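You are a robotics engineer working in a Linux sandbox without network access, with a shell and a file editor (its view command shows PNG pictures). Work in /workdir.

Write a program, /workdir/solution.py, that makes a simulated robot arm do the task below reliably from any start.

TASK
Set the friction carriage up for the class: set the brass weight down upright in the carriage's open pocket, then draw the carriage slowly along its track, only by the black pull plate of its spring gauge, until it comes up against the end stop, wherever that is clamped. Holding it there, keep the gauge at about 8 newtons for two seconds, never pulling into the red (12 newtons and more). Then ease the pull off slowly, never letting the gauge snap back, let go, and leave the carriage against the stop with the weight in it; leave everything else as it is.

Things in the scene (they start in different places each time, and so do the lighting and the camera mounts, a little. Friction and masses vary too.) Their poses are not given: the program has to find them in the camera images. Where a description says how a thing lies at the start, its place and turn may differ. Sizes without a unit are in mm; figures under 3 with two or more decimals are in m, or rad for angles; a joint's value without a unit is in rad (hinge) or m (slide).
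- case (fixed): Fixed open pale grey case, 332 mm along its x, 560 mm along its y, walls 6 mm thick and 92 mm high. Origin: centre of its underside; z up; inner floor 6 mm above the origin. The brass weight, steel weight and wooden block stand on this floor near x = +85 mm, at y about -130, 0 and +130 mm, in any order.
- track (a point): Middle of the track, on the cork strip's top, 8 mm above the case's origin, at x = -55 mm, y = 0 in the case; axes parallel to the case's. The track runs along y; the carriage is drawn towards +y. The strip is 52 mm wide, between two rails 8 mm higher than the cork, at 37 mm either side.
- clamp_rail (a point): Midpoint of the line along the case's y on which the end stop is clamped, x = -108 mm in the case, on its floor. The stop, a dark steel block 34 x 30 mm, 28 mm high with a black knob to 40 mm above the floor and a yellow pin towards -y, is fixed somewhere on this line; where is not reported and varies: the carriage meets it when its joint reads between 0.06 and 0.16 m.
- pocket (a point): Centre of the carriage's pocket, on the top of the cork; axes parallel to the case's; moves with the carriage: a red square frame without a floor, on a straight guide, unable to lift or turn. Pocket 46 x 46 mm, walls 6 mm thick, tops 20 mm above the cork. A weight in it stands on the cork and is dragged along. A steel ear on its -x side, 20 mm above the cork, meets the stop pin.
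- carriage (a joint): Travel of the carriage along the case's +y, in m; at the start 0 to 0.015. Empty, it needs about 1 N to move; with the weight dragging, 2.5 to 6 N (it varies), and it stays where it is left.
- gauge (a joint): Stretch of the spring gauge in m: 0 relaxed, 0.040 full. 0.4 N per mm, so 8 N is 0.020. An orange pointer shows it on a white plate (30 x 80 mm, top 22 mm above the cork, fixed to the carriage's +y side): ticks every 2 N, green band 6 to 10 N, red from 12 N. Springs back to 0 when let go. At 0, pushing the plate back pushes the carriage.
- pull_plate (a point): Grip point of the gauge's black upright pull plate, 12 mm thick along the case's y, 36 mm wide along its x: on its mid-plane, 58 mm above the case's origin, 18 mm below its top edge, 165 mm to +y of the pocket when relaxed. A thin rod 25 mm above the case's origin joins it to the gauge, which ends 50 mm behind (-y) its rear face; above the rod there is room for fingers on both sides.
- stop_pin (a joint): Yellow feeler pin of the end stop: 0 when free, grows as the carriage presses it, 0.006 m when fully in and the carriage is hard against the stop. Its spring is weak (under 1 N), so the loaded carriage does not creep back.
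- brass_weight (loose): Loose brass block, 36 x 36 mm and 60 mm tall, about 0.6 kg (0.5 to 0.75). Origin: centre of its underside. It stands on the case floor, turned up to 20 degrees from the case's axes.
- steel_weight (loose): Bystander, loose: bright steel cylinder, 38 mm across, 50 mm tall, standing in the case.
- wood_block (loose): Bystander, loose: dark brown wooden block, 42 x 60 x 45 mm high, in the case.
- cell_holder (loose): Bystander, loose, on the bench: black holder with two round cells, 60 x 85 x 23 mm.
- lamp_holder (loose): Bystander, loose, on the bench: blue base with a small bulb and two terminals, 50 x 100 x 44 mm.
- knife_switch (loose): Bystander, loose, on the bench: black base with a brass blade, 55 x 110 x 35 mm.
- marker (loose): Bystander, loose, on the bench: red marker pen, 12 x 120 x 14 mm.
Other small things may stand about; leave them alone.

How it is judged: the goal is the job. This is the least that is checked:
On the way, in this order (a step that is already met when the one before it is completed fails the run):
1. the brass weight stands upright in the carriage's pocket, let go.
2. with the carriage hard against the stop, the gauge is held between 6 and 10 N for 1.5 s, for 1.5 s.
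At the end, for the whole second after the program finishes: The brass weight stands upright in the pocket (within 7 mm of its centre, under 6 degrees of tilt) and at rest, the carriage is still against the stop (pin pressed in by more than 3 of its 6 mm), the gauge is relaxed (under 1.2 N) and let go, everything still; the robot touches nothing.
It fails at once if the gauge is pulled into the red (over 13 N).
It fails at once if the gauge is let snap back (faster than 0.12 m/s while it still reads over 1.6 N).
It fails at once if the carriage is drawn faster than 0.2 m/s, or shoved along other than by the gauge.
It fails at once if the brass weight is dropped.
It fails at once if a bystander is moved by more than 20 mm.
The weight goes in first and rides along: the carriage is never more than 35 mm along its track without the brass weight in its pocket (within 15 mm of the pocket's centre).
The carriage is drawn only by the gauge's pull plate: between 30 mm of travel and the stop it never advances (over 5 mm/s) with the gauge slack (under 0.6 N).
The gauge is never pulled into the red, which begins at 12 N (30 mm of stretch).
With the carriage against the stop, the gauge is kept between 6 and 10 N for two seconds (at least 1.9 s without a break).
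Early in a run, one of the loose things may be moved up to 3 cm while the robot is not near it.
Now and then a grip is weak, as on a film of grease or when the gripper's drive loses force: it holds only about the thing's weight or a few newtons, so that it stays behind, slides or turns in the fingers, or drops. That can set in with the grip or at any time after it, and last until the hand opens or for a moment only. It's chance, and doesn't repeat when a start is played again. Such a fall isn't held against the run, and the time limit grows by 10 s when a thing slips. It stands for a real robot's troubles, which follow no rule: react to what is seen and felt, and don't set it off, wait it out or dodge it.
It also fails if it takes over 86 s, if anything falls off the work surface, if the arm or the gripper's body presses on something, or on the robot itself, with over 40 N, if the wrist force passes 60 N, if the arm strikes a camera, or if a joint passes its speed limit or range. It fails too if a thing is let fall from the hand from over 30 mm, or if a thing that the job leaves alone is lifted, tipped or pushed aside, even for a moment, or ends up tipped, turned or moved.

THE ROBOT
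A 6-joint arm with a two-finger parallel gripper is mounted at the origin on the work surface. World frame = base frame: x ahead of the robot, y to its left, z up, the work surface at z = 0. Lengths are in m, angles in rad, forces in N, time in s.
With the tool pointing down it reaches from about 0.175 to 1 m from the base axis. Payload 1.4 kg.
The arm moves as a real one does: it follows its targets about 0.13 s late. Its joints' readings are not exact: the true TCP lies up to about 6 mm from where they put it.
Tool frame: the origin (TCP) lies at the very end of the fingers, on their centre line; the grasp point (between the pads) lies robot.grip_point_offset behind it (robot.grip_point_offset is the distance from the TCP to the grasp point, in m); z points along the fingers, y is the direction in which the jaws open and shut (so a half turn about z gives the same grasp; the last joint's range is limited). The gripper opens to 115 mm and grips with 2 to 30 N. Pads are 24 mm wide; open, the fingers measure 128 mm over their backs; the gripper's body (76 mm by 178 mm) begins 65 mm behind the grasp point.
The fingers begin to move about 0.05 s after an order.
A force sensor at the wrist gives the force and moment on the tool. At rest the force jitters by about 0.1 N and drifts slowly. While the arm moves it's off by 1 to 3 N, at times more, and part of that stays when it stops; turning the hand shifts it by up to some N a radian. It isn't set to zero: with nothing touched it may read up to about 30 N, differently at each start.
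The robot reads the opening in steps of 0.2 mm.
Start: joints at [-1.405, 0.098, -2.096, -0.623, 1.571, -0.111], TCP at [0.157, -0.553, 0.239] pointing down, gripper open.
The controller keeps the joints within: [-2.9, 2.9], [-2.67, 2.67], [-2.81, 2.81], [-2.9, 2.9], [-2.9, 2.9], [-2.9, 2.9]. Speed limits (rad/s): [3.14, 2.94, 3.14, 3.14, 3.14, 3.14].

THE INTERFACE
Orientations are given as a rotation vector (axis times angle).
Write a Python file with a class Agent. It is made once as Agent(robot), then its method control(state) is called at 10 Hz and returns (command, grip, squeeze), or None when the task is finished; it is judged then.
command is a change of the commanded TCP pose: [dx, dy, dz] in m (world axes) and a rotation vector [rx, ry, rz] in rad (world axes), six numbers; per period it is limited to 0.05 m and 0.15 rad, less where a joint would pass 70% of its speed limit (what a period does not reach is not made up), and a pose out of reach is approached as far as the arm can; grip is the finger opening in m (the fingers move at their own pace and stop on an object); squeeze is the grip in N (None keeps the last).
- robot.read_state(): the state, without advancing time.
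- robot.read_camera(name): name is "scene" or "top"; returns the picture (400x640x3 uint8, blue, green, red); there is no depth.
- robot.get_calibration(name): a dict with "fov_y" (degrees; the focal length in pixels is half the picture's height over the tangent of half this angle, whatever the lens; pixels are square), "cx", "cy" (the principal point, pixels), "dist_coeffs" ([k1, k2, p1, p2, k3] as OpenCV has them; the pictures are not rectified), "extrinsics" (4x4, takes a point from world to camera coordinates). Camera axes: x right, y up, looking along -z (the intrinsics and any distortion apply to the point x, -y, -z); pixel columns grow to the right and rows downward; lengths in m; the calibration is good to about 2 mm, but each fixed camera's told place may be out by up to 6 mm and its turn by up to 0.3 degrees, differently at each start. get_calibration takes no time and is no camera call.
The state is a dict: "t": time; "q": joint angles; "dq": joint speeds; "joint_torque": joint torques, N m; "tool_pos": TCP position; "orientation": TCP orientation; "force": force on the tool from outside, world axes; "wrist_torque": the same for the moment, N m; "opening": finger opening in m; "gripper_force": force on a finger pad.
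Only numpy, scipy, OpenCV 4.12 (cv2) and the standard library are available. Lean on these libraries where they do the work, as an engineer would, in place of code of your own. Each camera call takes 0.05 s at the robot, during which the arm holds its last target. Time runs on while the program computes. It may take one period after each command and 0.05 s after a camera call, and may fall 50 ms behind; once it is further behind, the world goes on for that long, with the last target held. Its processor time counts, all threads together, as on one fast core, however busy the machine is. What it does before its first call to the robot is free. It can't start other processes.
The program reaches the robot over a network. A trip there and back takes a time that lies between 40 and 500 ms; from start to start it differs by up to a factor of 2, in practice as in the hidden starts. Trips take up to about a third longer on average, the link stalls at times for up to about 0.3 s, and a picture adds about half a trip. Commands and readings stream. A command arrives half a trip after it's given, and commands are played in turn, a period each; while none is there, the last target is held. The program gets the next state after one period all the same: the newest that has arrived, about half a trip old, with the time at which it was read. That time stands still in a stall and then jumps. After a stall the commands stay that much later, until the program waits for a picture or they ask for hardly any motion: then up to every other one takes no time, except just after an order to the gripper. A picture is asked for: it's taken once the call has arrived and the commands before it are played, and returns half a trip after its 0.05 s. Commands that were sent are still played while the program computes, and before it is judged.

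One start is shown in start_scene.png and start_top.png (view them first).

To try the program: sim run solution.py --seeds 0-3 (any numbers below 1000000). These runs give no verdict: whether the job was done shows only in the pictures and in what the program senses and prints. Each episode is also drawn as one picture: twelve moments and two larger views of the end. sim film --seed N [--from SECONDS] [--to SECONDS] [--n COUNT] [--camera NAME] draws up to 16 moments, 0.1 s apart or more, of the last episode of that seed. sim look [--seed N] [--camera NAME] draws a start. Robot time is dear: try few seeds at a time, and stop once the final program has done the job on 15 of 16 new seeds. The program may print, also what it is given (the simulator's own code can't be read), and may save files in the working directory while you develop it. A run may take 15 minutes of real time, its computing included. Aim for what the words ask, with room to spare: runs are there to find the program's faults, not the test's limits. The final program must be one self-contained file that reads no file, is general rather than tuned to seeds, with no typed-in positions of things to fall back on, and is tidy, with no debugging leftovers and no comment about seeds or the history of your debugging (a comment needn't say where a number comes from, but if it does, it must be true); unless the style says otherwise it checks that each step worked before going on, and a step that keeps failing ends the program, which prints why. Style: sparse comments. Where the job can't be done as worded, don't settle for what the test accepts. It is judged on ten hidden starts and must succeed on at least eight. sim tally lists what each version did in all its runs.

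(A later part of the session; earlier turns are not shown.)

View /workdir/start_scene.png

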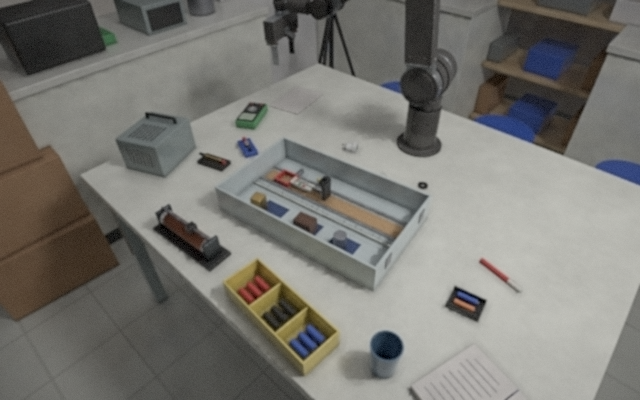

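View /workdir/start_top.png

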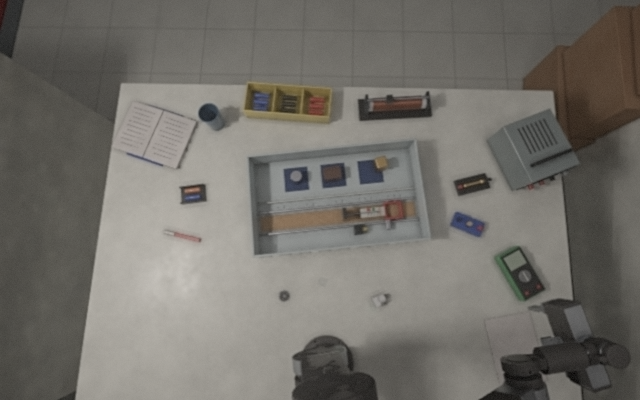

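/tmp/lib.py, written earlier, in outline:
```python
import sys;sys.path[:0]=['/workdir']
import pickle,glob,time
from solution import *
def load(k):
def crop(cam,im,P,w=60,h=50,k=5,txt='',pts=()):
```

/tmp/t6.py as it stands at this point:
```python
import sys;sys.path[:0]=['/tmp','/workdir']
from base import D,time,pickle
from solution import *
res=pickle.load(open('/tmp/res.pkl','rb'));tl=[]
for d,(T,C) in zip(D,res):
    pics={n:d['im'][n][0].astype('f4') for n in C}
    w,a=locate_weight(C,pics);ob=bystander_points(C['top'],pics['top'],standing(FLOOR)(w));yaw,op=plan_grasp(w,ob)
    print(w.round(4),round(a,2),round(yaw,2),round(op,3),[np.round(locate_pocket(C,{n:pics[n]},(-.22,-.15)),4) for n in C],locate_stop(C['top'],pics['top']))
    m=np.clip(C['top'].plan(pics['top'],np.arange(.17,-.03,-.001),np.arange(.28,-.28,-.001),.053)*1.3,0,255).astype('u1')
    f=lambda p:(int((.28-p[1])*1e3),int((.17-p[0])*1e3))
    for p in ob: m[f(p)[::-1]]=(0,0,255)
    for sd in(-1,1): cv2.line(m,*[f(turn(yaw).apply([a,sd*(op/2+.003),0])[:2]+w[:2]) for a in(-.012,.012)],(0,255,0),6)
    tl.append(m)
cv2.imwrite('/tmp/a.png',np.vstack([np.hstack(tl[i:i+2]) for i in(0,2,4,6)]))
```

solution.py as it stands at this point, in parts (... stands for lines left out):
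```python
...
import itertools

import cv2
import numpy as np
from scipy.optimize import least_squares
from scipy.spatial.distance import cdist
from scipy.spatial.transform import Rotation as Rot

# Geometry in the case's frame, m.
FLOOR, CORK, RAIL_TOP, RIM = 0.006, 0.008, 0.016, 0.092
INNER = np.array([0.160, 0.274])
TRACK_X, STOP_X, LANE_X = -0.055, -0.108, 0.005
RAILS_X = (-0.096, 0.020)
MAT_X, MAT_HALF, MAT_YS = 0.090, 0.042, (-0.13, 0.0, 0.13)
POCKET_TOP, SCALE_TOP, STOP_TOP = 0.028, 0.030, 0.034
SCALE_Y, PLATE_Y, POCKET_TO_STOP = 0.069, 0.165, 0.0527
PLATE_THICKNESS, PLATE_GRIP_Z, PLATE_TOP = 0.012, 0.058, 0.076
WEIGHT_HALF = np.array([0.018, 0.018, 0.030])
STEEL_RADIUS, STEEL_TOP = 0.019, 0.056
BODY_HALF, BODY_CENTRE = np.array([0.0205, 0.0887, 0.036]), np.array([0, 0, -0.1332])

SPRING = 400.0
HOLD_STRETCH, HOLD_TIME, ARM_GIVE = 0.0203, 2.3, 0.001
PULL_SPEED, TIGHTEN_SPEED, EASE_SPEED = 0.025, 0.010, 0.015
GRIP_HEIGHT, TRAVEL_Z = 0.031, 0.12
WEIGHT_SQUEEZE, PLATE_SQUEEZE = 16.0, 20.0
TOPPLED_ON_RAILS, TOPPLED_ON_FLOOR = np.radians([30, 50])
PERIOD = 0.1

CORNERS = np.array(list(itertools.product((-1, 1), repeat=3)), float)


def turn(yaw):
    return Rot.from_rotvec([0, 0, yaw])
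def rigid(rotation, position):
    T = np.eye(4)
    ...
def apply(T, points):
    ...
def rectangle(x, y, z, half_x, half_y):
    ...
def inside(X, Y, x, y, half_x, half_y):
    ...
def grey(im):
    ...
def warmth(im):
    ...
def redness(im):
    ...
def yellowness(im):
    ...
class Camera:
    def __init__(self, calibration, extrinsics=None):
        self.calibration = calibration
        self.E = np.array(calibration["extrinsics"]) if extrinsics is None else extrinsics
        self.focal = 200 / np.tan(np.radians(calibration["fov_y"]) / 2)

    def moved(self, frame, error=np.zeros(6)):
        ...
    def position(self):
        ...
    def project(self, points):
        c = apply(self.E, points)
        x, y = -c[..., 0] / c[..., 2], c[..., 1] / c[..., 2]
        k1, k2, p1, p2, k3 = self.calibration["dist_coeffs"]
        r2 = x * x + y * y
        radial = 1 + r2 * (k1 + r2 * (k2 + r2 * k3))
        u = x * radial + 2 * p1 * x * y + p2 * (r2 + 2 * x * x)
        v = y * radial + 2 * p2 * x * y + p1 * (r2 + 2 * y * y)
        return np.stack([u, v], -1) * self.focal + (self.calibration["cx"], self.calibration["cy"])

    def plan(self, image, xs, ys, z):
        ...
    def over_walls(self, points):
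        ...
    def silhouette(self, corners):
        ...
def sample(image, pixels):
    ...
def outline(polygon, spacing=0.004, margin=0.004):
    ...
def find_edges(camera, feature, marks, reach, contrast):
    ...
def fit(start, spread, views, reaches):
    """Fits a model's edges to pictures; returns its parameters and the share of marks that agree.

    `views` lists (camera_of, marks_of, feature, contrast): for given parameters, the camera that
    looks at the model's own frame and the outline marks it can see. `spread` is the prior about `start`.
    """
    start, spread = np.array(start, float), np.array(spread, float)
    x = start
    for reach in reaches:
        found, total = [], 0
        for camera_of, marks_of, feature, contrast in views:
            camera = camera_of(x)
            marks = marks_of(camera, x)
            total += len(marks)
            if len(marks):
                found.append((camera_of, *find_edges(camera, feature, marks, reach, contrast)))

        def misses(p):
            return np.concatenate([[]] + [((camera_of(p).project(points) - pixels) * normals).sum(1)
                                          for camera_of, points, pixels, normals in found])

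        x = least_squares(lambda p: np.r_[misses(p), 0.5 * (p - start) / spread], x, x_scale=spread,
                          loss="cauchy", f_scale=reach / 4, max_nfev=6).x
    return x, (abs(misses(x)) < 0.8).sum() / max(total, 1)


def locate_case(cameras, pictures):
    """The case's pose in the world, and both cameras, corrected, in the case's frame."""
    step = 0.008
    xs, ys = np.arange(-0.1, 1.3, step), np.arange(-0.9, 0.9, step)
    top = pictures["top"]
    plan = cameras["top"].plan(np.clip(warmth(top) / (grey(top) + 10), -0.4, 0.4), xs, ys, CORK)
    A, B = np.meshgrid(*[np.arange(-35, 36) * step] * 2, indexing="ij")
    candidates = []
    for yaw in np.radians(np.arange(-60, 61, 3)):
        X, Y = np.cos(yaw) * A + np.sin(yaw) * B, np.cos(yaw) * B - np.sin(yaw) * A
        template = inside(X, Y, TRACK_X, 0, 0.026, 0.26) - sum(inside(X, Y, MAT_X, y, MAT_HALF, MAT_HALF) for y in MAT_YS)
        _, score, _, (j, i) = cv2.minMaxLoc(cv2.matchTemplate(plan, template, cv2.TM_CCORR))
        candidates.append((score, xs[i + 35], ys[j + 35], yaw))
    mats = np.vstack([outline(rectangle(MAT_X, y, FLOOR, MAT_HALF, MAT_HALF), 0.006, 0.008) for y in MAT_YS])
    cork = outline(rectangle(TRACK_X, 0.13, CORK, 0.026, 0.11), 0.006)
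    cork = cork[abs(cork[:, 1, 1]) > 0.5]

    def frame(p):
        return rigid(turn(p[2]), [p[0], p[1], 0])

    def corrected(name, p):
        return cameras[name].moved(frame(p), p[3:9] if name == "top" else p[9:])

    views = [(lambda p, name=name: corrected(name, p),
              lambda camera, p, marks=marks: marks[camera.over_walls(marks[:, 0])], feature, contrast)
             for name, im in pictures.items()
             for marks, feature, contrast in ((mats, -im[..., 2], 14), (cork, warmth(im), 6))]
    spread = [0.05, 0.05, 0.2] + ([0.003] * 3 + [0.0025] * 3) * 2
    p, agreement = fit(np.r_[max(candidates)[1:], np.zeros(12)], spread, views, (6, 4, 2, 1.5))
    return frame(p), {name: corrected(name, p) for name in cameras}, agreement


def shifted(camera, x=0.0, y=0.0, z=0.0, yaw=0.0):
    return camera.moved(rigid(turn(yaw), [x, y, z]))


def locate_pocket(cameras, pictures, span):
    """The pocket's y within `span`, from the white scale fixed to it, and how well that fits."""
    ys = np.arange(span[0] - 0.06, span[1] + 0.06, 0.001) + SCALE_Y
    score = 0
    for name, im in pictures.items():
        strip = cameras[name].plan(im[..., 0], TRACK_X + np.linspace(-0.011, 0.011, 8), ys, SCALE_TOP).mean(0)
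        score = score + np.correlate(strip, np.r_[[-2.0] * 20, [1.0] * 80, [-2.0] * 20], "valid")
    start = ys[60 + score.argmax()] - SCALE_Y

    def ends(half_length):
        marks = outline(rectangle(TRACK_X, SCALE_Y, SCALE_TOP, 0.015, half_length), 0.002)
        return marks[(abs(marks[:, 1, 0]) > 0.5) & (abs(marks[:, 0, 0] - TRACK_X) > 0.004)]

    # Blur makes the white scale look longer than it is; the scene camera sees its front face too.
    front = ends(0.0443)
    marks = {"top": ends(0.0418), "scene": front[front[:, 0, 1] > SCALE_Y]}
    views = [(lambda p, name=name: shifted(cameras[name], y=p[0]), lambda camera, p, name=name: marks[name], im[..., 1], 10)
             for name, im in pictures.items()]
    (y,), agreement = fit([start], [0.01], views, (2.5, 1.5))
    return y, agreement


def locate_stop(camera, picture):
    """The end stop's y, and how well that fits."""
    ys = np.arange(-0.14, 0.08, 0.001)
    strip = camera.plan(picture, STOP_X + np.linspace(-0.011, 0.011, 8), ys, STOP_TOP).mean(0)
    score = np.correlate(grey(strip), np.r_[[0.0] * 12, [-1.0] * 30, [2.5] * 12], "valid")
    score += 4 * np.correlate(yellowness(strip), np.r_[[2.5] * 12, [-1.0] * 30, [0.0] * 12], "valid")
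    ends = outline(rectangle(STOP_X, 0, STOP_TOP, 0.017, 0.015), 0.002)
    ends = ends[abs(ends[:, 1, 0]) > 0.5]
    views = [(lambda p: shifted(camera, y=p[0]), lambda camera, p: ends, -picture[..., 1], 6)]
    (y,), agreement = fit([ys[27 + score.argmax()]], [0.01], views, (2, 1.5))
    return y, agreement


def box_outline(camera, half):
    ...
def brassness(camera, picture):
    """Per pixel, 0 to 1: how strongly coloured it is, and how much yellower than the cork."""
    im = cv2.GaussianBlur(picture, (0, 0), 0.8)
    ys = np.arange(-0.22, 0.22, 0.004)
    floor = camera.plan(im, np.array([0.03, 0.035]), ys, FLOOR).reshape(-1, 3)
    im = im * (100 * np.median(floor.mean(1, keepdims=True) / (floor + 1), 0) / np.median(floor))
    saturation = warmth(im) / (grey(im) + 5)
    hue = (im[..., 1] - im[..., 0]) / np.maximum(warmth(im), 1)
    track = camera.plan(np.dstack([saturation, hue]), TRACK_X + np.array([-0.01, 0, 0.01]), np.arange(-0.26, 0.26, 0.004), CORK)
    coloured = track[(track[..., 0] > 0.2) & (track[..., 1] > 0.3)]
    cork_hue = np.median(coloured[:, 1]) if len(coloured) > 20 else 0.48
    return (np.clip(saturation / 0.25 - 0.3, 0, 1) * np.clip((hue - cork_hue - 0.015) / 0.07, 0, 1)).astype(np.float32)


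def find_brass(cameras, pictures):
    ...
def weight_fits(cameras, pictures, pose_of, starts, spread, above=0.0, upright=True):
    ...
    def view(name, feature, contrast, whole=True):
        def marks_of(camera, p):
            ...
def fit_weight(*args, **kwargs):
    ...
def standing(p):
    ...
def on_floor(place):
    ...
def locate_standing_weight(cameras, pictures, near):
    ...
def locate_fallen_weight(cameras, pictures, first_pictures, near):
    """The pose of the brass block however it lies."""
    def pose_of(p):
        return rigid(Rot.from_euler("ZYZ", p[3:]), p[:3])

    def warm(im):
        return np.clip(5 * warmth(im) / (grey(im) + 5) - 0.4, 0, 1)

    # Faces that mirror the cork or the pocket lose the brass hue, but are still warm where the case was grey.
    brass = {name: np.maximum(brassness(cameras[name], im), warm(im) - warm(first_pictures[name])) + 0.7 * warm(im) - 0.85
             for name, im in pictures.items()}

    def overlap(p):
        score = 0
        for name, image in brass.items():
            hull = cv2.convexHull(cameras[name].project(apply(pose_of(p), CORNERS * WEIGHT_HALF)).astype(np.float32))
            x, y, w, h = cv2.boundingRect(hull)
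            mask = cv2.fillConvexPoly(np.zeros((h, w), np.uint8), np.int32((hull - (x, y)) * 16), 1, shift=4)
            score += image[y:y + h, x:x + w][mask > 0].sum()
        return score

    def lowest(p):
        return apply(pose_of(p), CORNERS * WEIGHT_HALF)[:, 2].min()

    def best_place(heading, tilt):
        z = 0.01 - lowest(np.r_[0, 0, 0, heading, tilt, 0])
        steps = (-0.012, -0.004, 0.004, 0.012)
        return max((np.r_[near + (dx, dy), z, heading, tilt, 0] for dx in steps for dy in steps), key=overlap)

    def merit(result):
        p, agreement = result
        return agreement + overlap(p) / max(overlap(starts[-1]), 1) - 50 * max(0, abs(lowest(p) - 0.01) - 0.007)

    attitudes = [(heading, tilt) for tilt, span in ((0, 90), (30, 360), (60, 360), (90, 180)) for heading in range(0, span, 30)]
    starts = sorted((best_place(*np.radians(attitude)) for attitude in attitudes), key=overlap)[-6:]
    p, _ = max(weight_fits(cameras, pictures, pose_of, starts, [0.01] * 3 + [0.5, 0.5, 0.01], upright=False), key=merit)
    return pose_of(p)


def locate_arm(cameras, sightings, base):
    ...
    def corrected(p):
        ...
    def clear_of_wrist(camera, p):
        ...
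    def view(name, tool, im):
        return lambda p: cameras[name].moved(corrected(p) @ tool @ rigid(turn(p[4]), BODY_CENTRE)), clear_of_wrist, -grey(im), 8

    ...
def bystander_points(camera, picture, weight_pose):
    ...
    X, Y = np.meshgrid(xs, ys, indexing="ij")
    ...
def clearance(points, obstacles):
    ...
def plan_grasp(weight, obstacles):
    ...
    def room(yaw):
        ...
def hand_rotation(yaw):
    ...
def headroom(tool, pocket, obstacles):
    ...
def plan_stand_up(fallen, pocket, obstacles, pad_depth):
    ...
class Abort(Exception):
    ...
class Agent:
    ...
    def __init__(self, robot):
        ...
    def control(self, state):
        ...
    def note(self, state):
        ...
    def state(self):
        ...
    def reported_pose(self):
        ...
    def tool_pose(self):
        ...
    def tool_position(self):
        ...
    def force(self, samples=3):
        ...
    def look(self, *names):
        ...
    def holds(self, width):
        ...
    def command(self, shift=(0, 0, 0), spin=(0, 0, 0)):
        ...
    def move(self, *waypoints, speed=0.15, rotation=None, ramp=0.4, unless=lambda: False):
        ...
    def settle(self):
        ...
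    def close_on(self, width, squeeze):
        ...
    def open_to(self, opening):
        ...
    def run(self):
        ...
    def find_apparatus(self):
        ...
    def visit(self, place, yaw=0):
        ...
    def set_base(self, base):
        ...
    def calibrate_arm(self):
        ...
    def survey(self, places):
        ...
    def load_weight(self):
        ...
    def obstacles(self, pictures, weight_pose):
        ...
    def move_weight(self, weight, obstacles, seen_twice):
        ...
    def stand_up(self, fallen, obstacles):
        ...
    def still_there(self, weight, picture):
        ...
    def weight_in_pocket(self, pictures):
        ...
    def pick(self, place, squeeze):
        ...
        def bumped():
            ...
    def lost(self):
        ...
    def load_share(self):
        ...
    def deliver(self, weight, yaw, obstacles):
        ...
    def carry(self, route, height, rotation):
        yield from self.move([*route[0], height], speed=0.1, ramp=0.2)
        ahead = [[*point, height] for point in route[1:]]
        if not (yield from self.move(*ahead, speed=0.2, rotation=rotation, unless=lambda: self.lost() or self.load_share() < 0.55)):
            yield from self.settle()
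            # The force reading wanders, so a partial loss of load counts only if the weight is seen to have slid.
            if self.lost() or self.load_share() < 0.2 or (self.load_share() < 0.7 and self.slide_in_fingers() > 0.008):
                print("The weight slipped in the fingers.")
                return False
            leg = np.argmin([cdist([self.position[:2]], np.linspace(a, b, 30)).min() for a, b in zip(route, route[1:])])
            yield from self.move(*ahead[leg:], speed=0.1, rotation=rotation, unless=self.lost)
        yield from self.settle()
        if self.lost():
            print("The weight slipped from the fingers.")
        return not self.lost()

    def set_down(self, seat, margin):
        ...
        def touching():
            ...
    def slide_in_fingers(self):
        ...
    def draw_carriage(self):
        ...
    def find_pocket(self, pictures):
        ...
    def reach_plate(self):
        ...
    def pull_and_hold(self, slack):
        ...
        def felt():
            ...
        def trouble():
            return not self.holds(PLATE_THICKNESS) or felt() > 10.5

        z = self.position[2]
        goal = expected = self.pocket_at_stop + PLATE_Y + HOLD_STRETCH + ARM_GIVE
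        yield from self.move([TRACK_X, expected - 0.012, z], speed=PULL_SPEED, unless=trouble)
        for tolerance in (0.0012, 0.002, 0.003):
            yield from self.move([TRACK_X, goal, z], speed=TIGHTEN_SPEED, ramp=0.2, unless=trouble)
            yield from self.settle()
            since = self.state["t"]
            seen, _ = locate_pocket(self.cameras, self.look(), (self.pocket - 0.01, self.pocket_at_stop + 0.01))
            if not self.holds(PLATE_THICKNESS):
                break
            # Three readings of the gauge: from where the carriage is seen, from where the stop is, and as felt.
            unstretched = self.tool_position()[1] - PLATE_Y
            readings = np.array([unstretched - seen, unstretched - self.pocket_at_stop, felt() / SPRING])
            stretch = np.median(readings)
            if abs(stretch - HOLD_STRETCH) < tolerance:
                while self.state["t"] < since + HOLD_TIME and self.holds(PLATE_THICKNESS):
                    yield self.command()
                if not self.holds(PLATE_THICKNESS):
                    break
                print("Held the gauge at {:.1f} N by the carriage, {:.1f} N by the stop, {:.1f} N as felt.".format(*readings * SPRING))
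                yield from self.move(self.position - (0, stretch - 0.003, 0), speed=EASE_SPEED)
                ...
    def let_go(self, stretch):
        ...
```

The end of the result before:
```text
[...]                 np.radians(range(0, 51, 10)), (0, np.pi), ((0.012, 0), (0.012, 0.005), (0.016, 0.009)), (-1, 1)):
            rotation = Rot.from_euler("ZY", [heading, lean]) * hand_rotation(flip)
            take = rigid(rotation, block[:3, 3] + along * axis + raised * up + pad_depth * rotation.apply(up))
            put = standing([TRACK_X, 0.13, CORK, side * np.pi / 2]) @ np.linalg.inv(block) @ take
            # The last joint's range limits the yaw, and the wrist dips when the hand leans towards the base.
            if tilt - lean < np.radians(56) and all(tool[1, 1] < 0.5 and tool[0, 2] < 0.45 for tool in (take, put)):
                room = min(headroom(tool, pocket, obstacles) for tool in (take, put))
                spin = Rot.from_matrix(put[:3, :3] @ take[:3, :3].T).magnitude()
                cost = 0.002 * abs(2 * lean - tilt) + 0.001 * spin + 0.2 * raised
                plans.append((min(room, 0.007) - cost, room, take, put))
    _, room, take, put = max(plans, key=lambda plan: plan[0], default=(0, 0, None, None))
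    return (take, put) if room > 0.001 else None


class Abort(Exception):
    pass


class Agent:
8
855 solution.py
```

```bash
cd /workdir; python3 - <<'E'
s=open('solution.py').read()
def rep(a,b):
    global s
    assert a in s,a
    s=s.replace(a,b)
def between(a,b,new):
    global s
    i=s.index(a);j=s.index(b,i);s=s[:i]+new+s[j:]
rep("""        self.focal = 200 / np.tan(np.radians(calibration["fov_y"]) / 2)
""","""        focal = PICTURE_HEIGHT / 2 / np.tan(np.radians(calibration["fov_y"]) / 2)
        self.K = np.array([[focal, 0, calibration["cx"]], [0, focal, calibration["cy"]], [0, 0, 1]])
""")
rep("PERIOD = 0.1","PERIOD, PICTURE_HEIGHT = 0.1, 400")
between("        c = apply(self.E, points)","    def plan(","""        local = apply(self.E, points.reshape(-1, 3)) * (1, -1, -1)
        pixels, _ = cv2.projectPoints(local, np.zeros(3), np.zeros(3), self.K, np.array(self.calibration["dist_coeffs"]))
        return pixels.reshape(*points.shape[:-1], 2)

""")
rep("""            if len(marks):
                found.append((camera_of, *find_edges(camera, feature, marks, reach, contrast)))
""","""            if len(marks):
                points, pixels, normals = find_edges(camera, feature, marks, reach, contrast)
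                if len(points):
                    found.append((camera_of, points, pixels, normals))
""")
between("def shifted(","def locate_pocket","""def along_track(camera):
    return lambda p: camera.moved(rigid(turn(0), [0, p[0], 0]))


""")
rep("lambda p, name=name: shifted(cameras[name], y=p[0])","along_track(cameras[name])");rep("lambda p: shifted(camera, y=p[0])","along_track(camera)")
rep("""    track = camera.plan(np.dstack([saturation, hue]), TRACK_X + np.array([-0.01, 0, 0.01]), np.arange(-0.26, 0.26, 0.004), CORK)
""","""    track = camera.plan(np.dstack([saturation, hue]), TRACK_X + np.array([-0.01, 0, 0.01]),
                        np.arange(-0.26, 0.26, 0.004), CORK)
""")
rep("""    brass = {name: np.maximum(brassness(cameras[name], im), warm(im) - warm(first_pictures[name])) + 0.7 * warm(im) - 0.85
             for""","""    brass = {name: np.maximum(brassness(cameras[name], im), warm(im) - warm(first_pictures[name]))
             + 0.7 * warm(im) - 0.85 for""")
rep("(90, 180)) for heading in","(90, 180))\n                 for heading in")
rep("""        return lambda p: cameras[name].moved(corrected(p) @ tool @ rigid(turn(p[4]), BODY_CENTRE)), clear_of_wrist, -grey(im), 8
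""","""        def camera_of(p):
            return cameras[name].moved(corrected(p) @ tool @ rigid(turn(p[4]), BODY_CENTRE))

        return camera_of, clear_of_wrist, -grey(im), 8
""")
rep("""        if not (yield from self.move(*ahead, speed=0.2, rotation=rotation, unless=lambda: self.lost() or self.load_share() < 0.55)):
""","""
        def lighter():
            return self.lost() or self.load_share() < 0.55

        if not (yield from self.move(*ahead, speed=0.2, rotation=rotation, unless=lighter)):
""")
rep("""                print("Held the gauge at {:.1f} N by the carriage, {:.1f} N by the stop, {:.1f} N as felt.".format(*readings * SPRING))
""","""                print("Gauge held: {:.1f} N by the carriage, {:.1f} by the stop, {:.1f} felt.".format(*readings * SPRING))
""")
rep('''    """The case's pose in the world, and both cameras, corrected, in the case's frame."""''','''    """The case's pose in the world, both corrected cameras in the case's frame, and how well that fits."""''')
rep("# Geometry in the case's frame, m.","# Geometry, m: in the case's frame, but the carriage's parts from the pocket and the gripper's body from the TCP.")
open('solution.py','w').write(s)
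E
awk 'length>125{print FILENAME": "FNR": "$0}' solution.py; cat > /tmp/t18.py <<'E'
from lib import *
for k,f in R2.items():
    d=load(f);p=d['S'][0][0];t=time.process_time();T,C,a=locate_case({n:Camera(c[0]) for n,c in d['cams'].items()},p);t1=time.process_time()
    n=find_brass(C,p);w=locate_standing_weight(C,p,n);print(k,abs(T-d['case']).max().round(5),w[0]*1e3,round(locate_pocket(C,p,(-.22,-.15))[0],4),round(locate_stop(C['top'],p['top'])[0],4),round(t1-t,2),round(time.process_time()-t1,2))
E
OMP_NUM_THREADS=1 python3 /tmp/t18.py && sim run solution.py --seeds 100-107
```

```text
solution.py: 666:         yield from self.move([*self.position[:2], 0.14], [*clear[:2], 0.14], speed=0.3, rotation=Rot.from_matrix(take[:3, :3]))
solution.py: 802:                 print(f"Done: the loaded carriage is seen {1000 * (self.pocket - self.pocket_at_stop):+.1f} mm from the stop.")
solution.py: 808:             y, agreement = locate_pocket(self.cameras, {name: pictures[name]}, (self.pocket - 0.01, self.pocket_at_stop + 0.01))
7 0.0 [ 111.6 -157.5    6.0  810.2] -0.1954 -0.0088 0.29 0.58
8 0.0 [ 102.0 -133.5    6.0 -574.4] -0.1848 -0.0415 0.26 0.48
9 0.0 [106.0 204.1   6.0 619.6] -0.1794 -0.0022 0.26 0.37
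10 0.0 [  89.1 -123.6    6.0  -65.6] -0.1914 -0.0591 0.26 0.56
11 0.0 [  71.6  138.7    6.0 -842.0] -0.1822 -0.0042 0.31 0.56
12 0.0 [  110.0  -209.7     6.0 -1005.4] -0.1825 -0.0531 0.32 0.54
13 0.0 [ 84.9  -9.6   6.0 998.7] -0.1899 -0.0036 0.25 0.51
14 0.0 [  99.7 -139.6    6.0   75.3] -0.1933 -0.0311 0.24 0.49
seed 100: ran (50.48 s, 1.7 s of it while the program computed)
  peaks (forces smoothed over 0.04 s; joint_speed as a share of its limit): {'wrist_N': 12.07, 'joint_speed': 0.24}
  printed:
    The weight is no longer where it was seen.
    The weight stands in the pocket.
    Gauge held: 8.0 N by the carriage, 8.7 by the stop, 7.3 felt.
    Done: the loaded carriage is seen +0.7 mm from the stop.
seed 101: ran (44.81 s, 1.15 s of it while the program computed)
  peaks (forces smoothed over 0.04 s; joint_speed as a share of its limit): {'wrist_N': 13.85, 'joint_speed': 0.27}
  printed:
    The weight stands in the pocket.
    Gauge held: 8.5 N by the carriage, 8.1 by the stop, 7.9 felt.
    Done: the loaded carriage is seen -0.9 mm from the stop.
seed 102: ran (59.58 s, 1.95 s of it while the program computed)
  peaks (forces smoothed over 0.04 s; joint_speed as a share of its limit): {'wrist_N': 9.34, 'joint_speed': 0.43}
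  printed:
    The weight slipped in the fingers.
    The weight stands in the pocket.
    Gauge held: 8.6 N by the carriage, 7.9 by the stop, 8.6 felt.
    Done: the loaded carriage is seen -1.9 mm from the stop.
seed 103: ran (43.51 s, 1.02 s of it while the program computed)
  peaks (forces smoothed over 0.04 s; joint_speed as a share of its limit): {'wrist_N': 14.06, 'joint_speed': 0.42}
  printed:
    The weight stands in the pocket.
    Gauge held: 8.1 N by the carriage, 8.2 by the stop, 7.2 felt.
    Done: the loaded carriage is seen -0.1 mm from the stop.
seed 104: ran (42.33 s, 1.06 s of it while the program computed)
  peaks (forces smoothed over 0.04 s; joint_speed as a share of its limit): {'wrist_N': 10.06, 'joint_speed': 0.25}
  printed:
    The weight stands in the pocket.
    Gauge held: 8.6 N by the carriage, 8.2 by the stop, 7.7 felt.
    Done: the loaded carriage is seen -0.9 mm from the stop.
seed 105: ran (43.58 s, 1.3 s of it while the program computed)
  peaks (forces smoothed over 0.04 s; joint_speed as a share of its limit): {'wrist_N': 10.88, 'joint_speed': 0.41}
  printed:
    The weight stands in the pocket.
    Gauge held: 8.0 N by the carriage, 8.2 by the stop, 7.0 felt.
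    Done: the loaded carriage is seen +1.7 mm from the stop.
seed 106: ran (43.45 s, 1.14 s of it while the program computed)
  peaks (forces smoothed over 0.04 s; joint_speed as a share of its limit): {'wrist_N': 10.67, 'joint_speed': 0.35}
  printed:
    The weight stands in the pocket.
    Gauge held: 7.7 N by the carriage, 8.2 by the stop, 7.9 felt.
    Done: the loaded carriage is seen +1.1 mm from the stop.
seed 107: ran (42.46 s, 1.08 s of it while the program computed)
  peaks (forces smoothed over 0.04 s; joint_speed as a share of its limit): {'wrist_N': 9.31, 'joint_speed': 0.31}
  printed:
    The weight stands in the pocket.
    Gauge held: 8.9 N by the carriage, 8.1 by the stop, 8.4 felt.
    Done: the loaded carriage is seen -0.9 mm from the stop.
seed 100 drawn, picture: /workdir/pics/film_46_100.png
seed 101 drawn, picture: /workdir/pics/film_46_101.png
seed 102 drawn, picture: /workdir/pics/film_46_102.png
seed 103 drawn, picture: /workdir/pics/film_46_103.png
seed 104 drawn, picture: /workdir/pics/film_46_104.png
seed 105 drawn, picture: /workdir/pics/film_46_105.png
seed 106 drawn, picture: /workdir/pics/film_46_106.png
seed 107 drawn, picture: /workdir/pics/film_46_107.png
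8 run
```

```bash
cd /workdir; cat > /tmp/ends.py <<'E'
import cv2,numpy as np,sys
T=[]
for f in sys.argv[1:]:
    im=cv2.imread(f);t=cv2.resize(im[790:990,190:460],None,fx=1.85,fy=1.85,interpolation=cv2.INTER_CUBIC);s=cv2.resize(im[790:990,750:1020],None,fx=1.85,fy=1.85,interpolation=cv2.INTER_CUBIC)
    t=cv2.convertScaleAbs(np.hstack([t,s]),alpha=1.25);cv2.putText(t,f[-7:-4],(5,22),0,.8,(0,255,255),2);T.append(t)
cv2.imwrite('/tmp/a.png',np.vstack([np.hstack(T[i:i+2]) for i in range(0,len(T),2)]))
E
python3 /tmp/ends.py pics/film_46_10?.png; sim film --seed 102 --from 13 --to 22 --n 16; sim film --seed 100 --from 4 --to 16 --n 12 --camera top
```

View /tmp/a.png

```text
picture: /workdir/pics/part_0_102.png
picture: /workdir/pics/part_1_100.png
```

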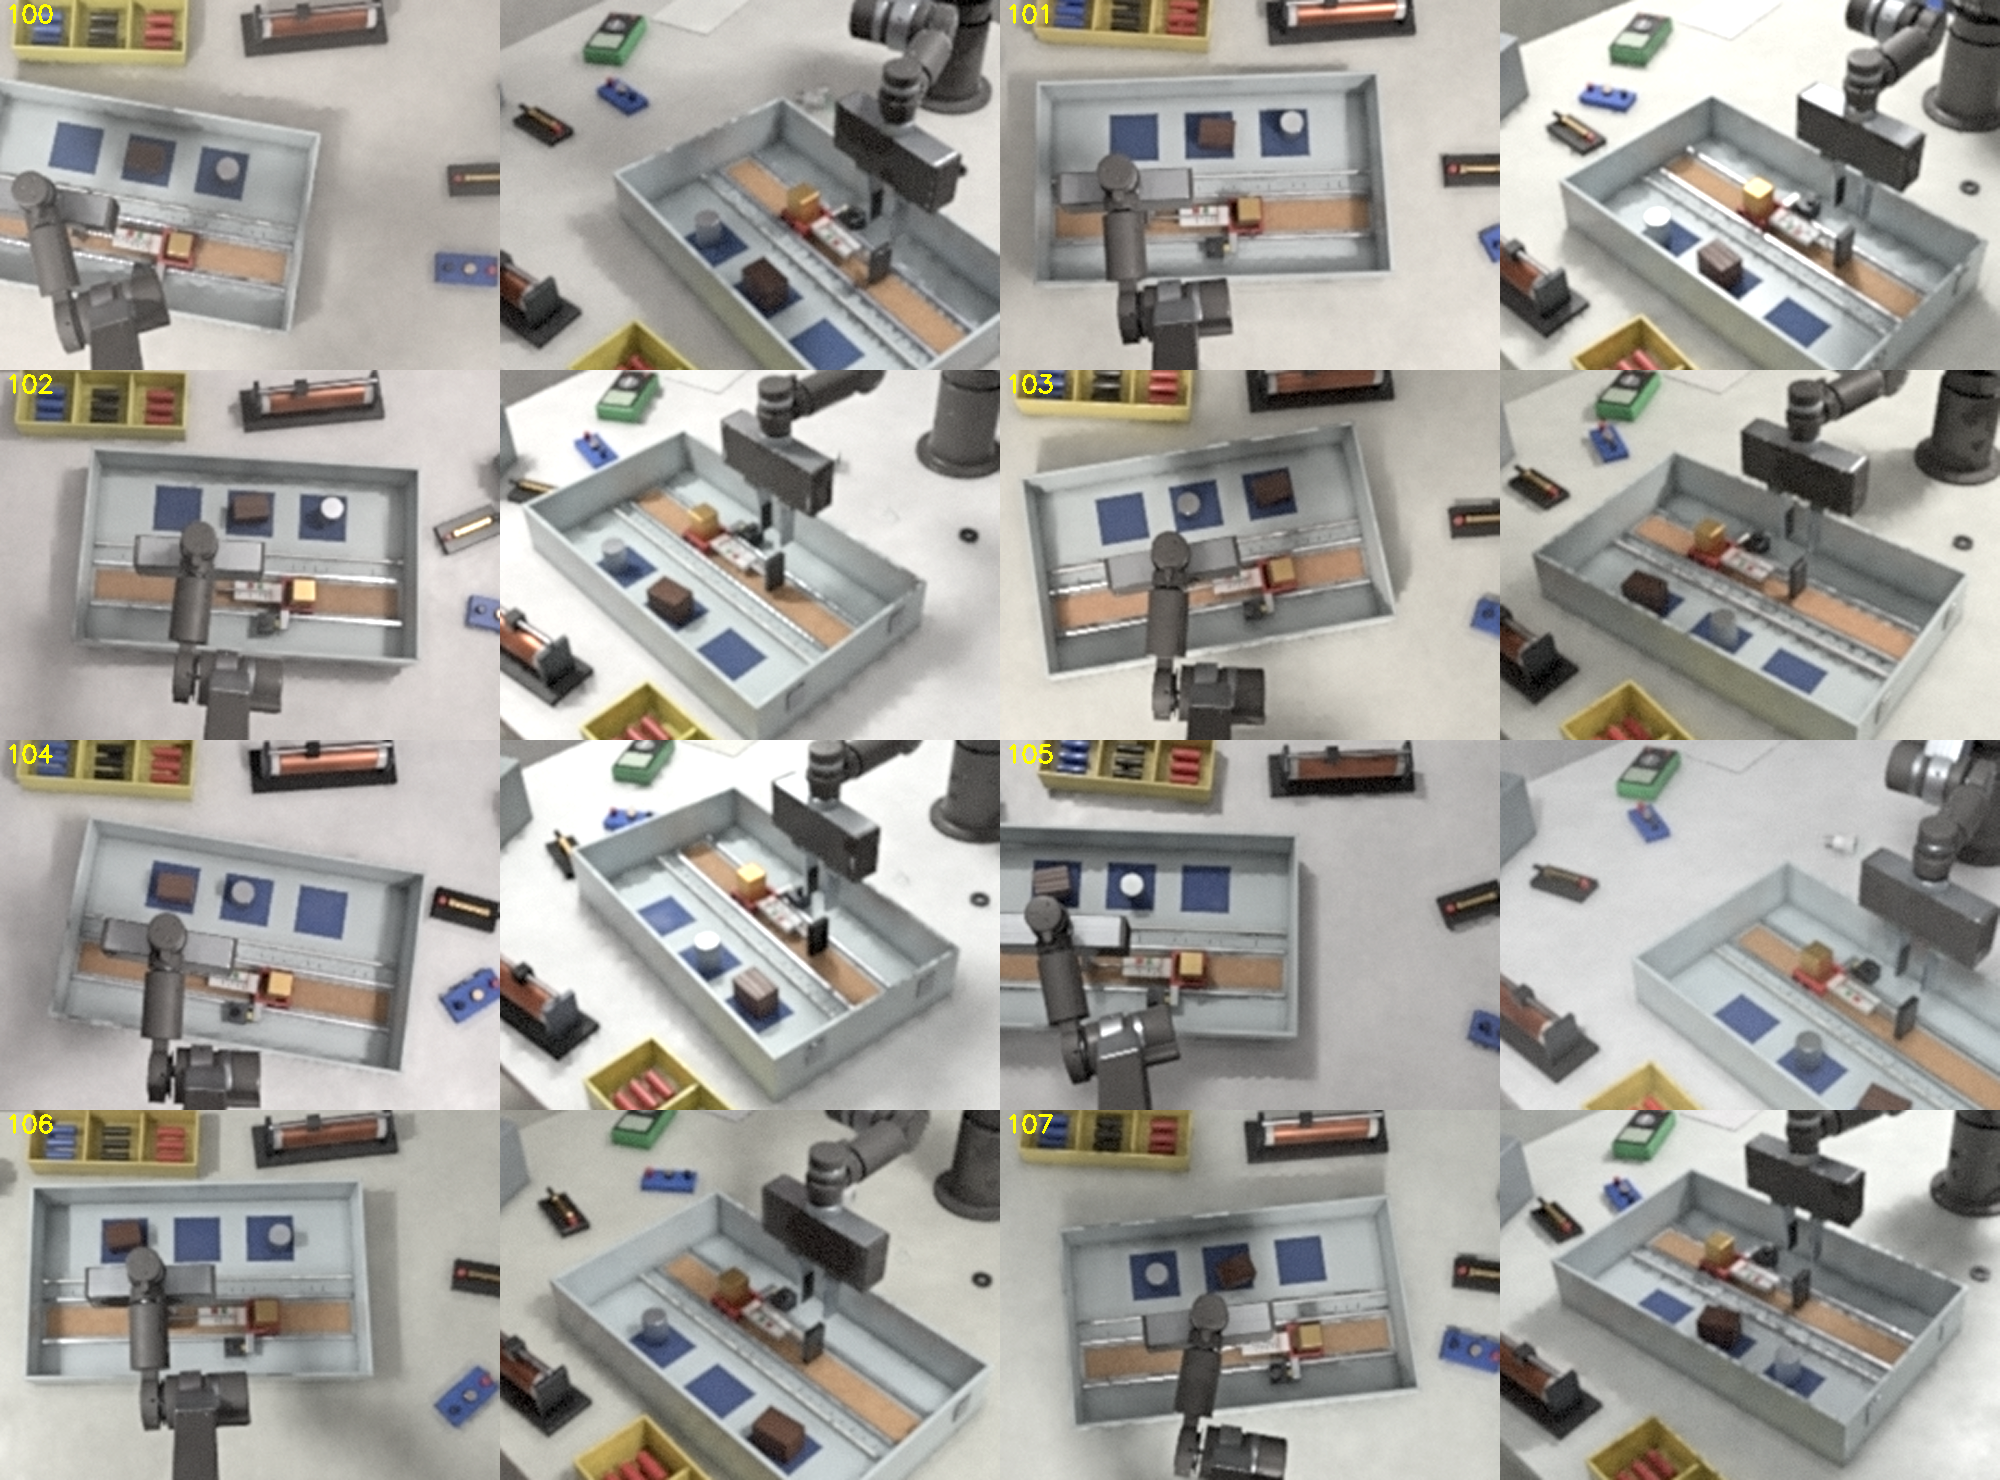

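View /workdir/pics/part_0_102.png

View /workdir/pics/part_1_100.png

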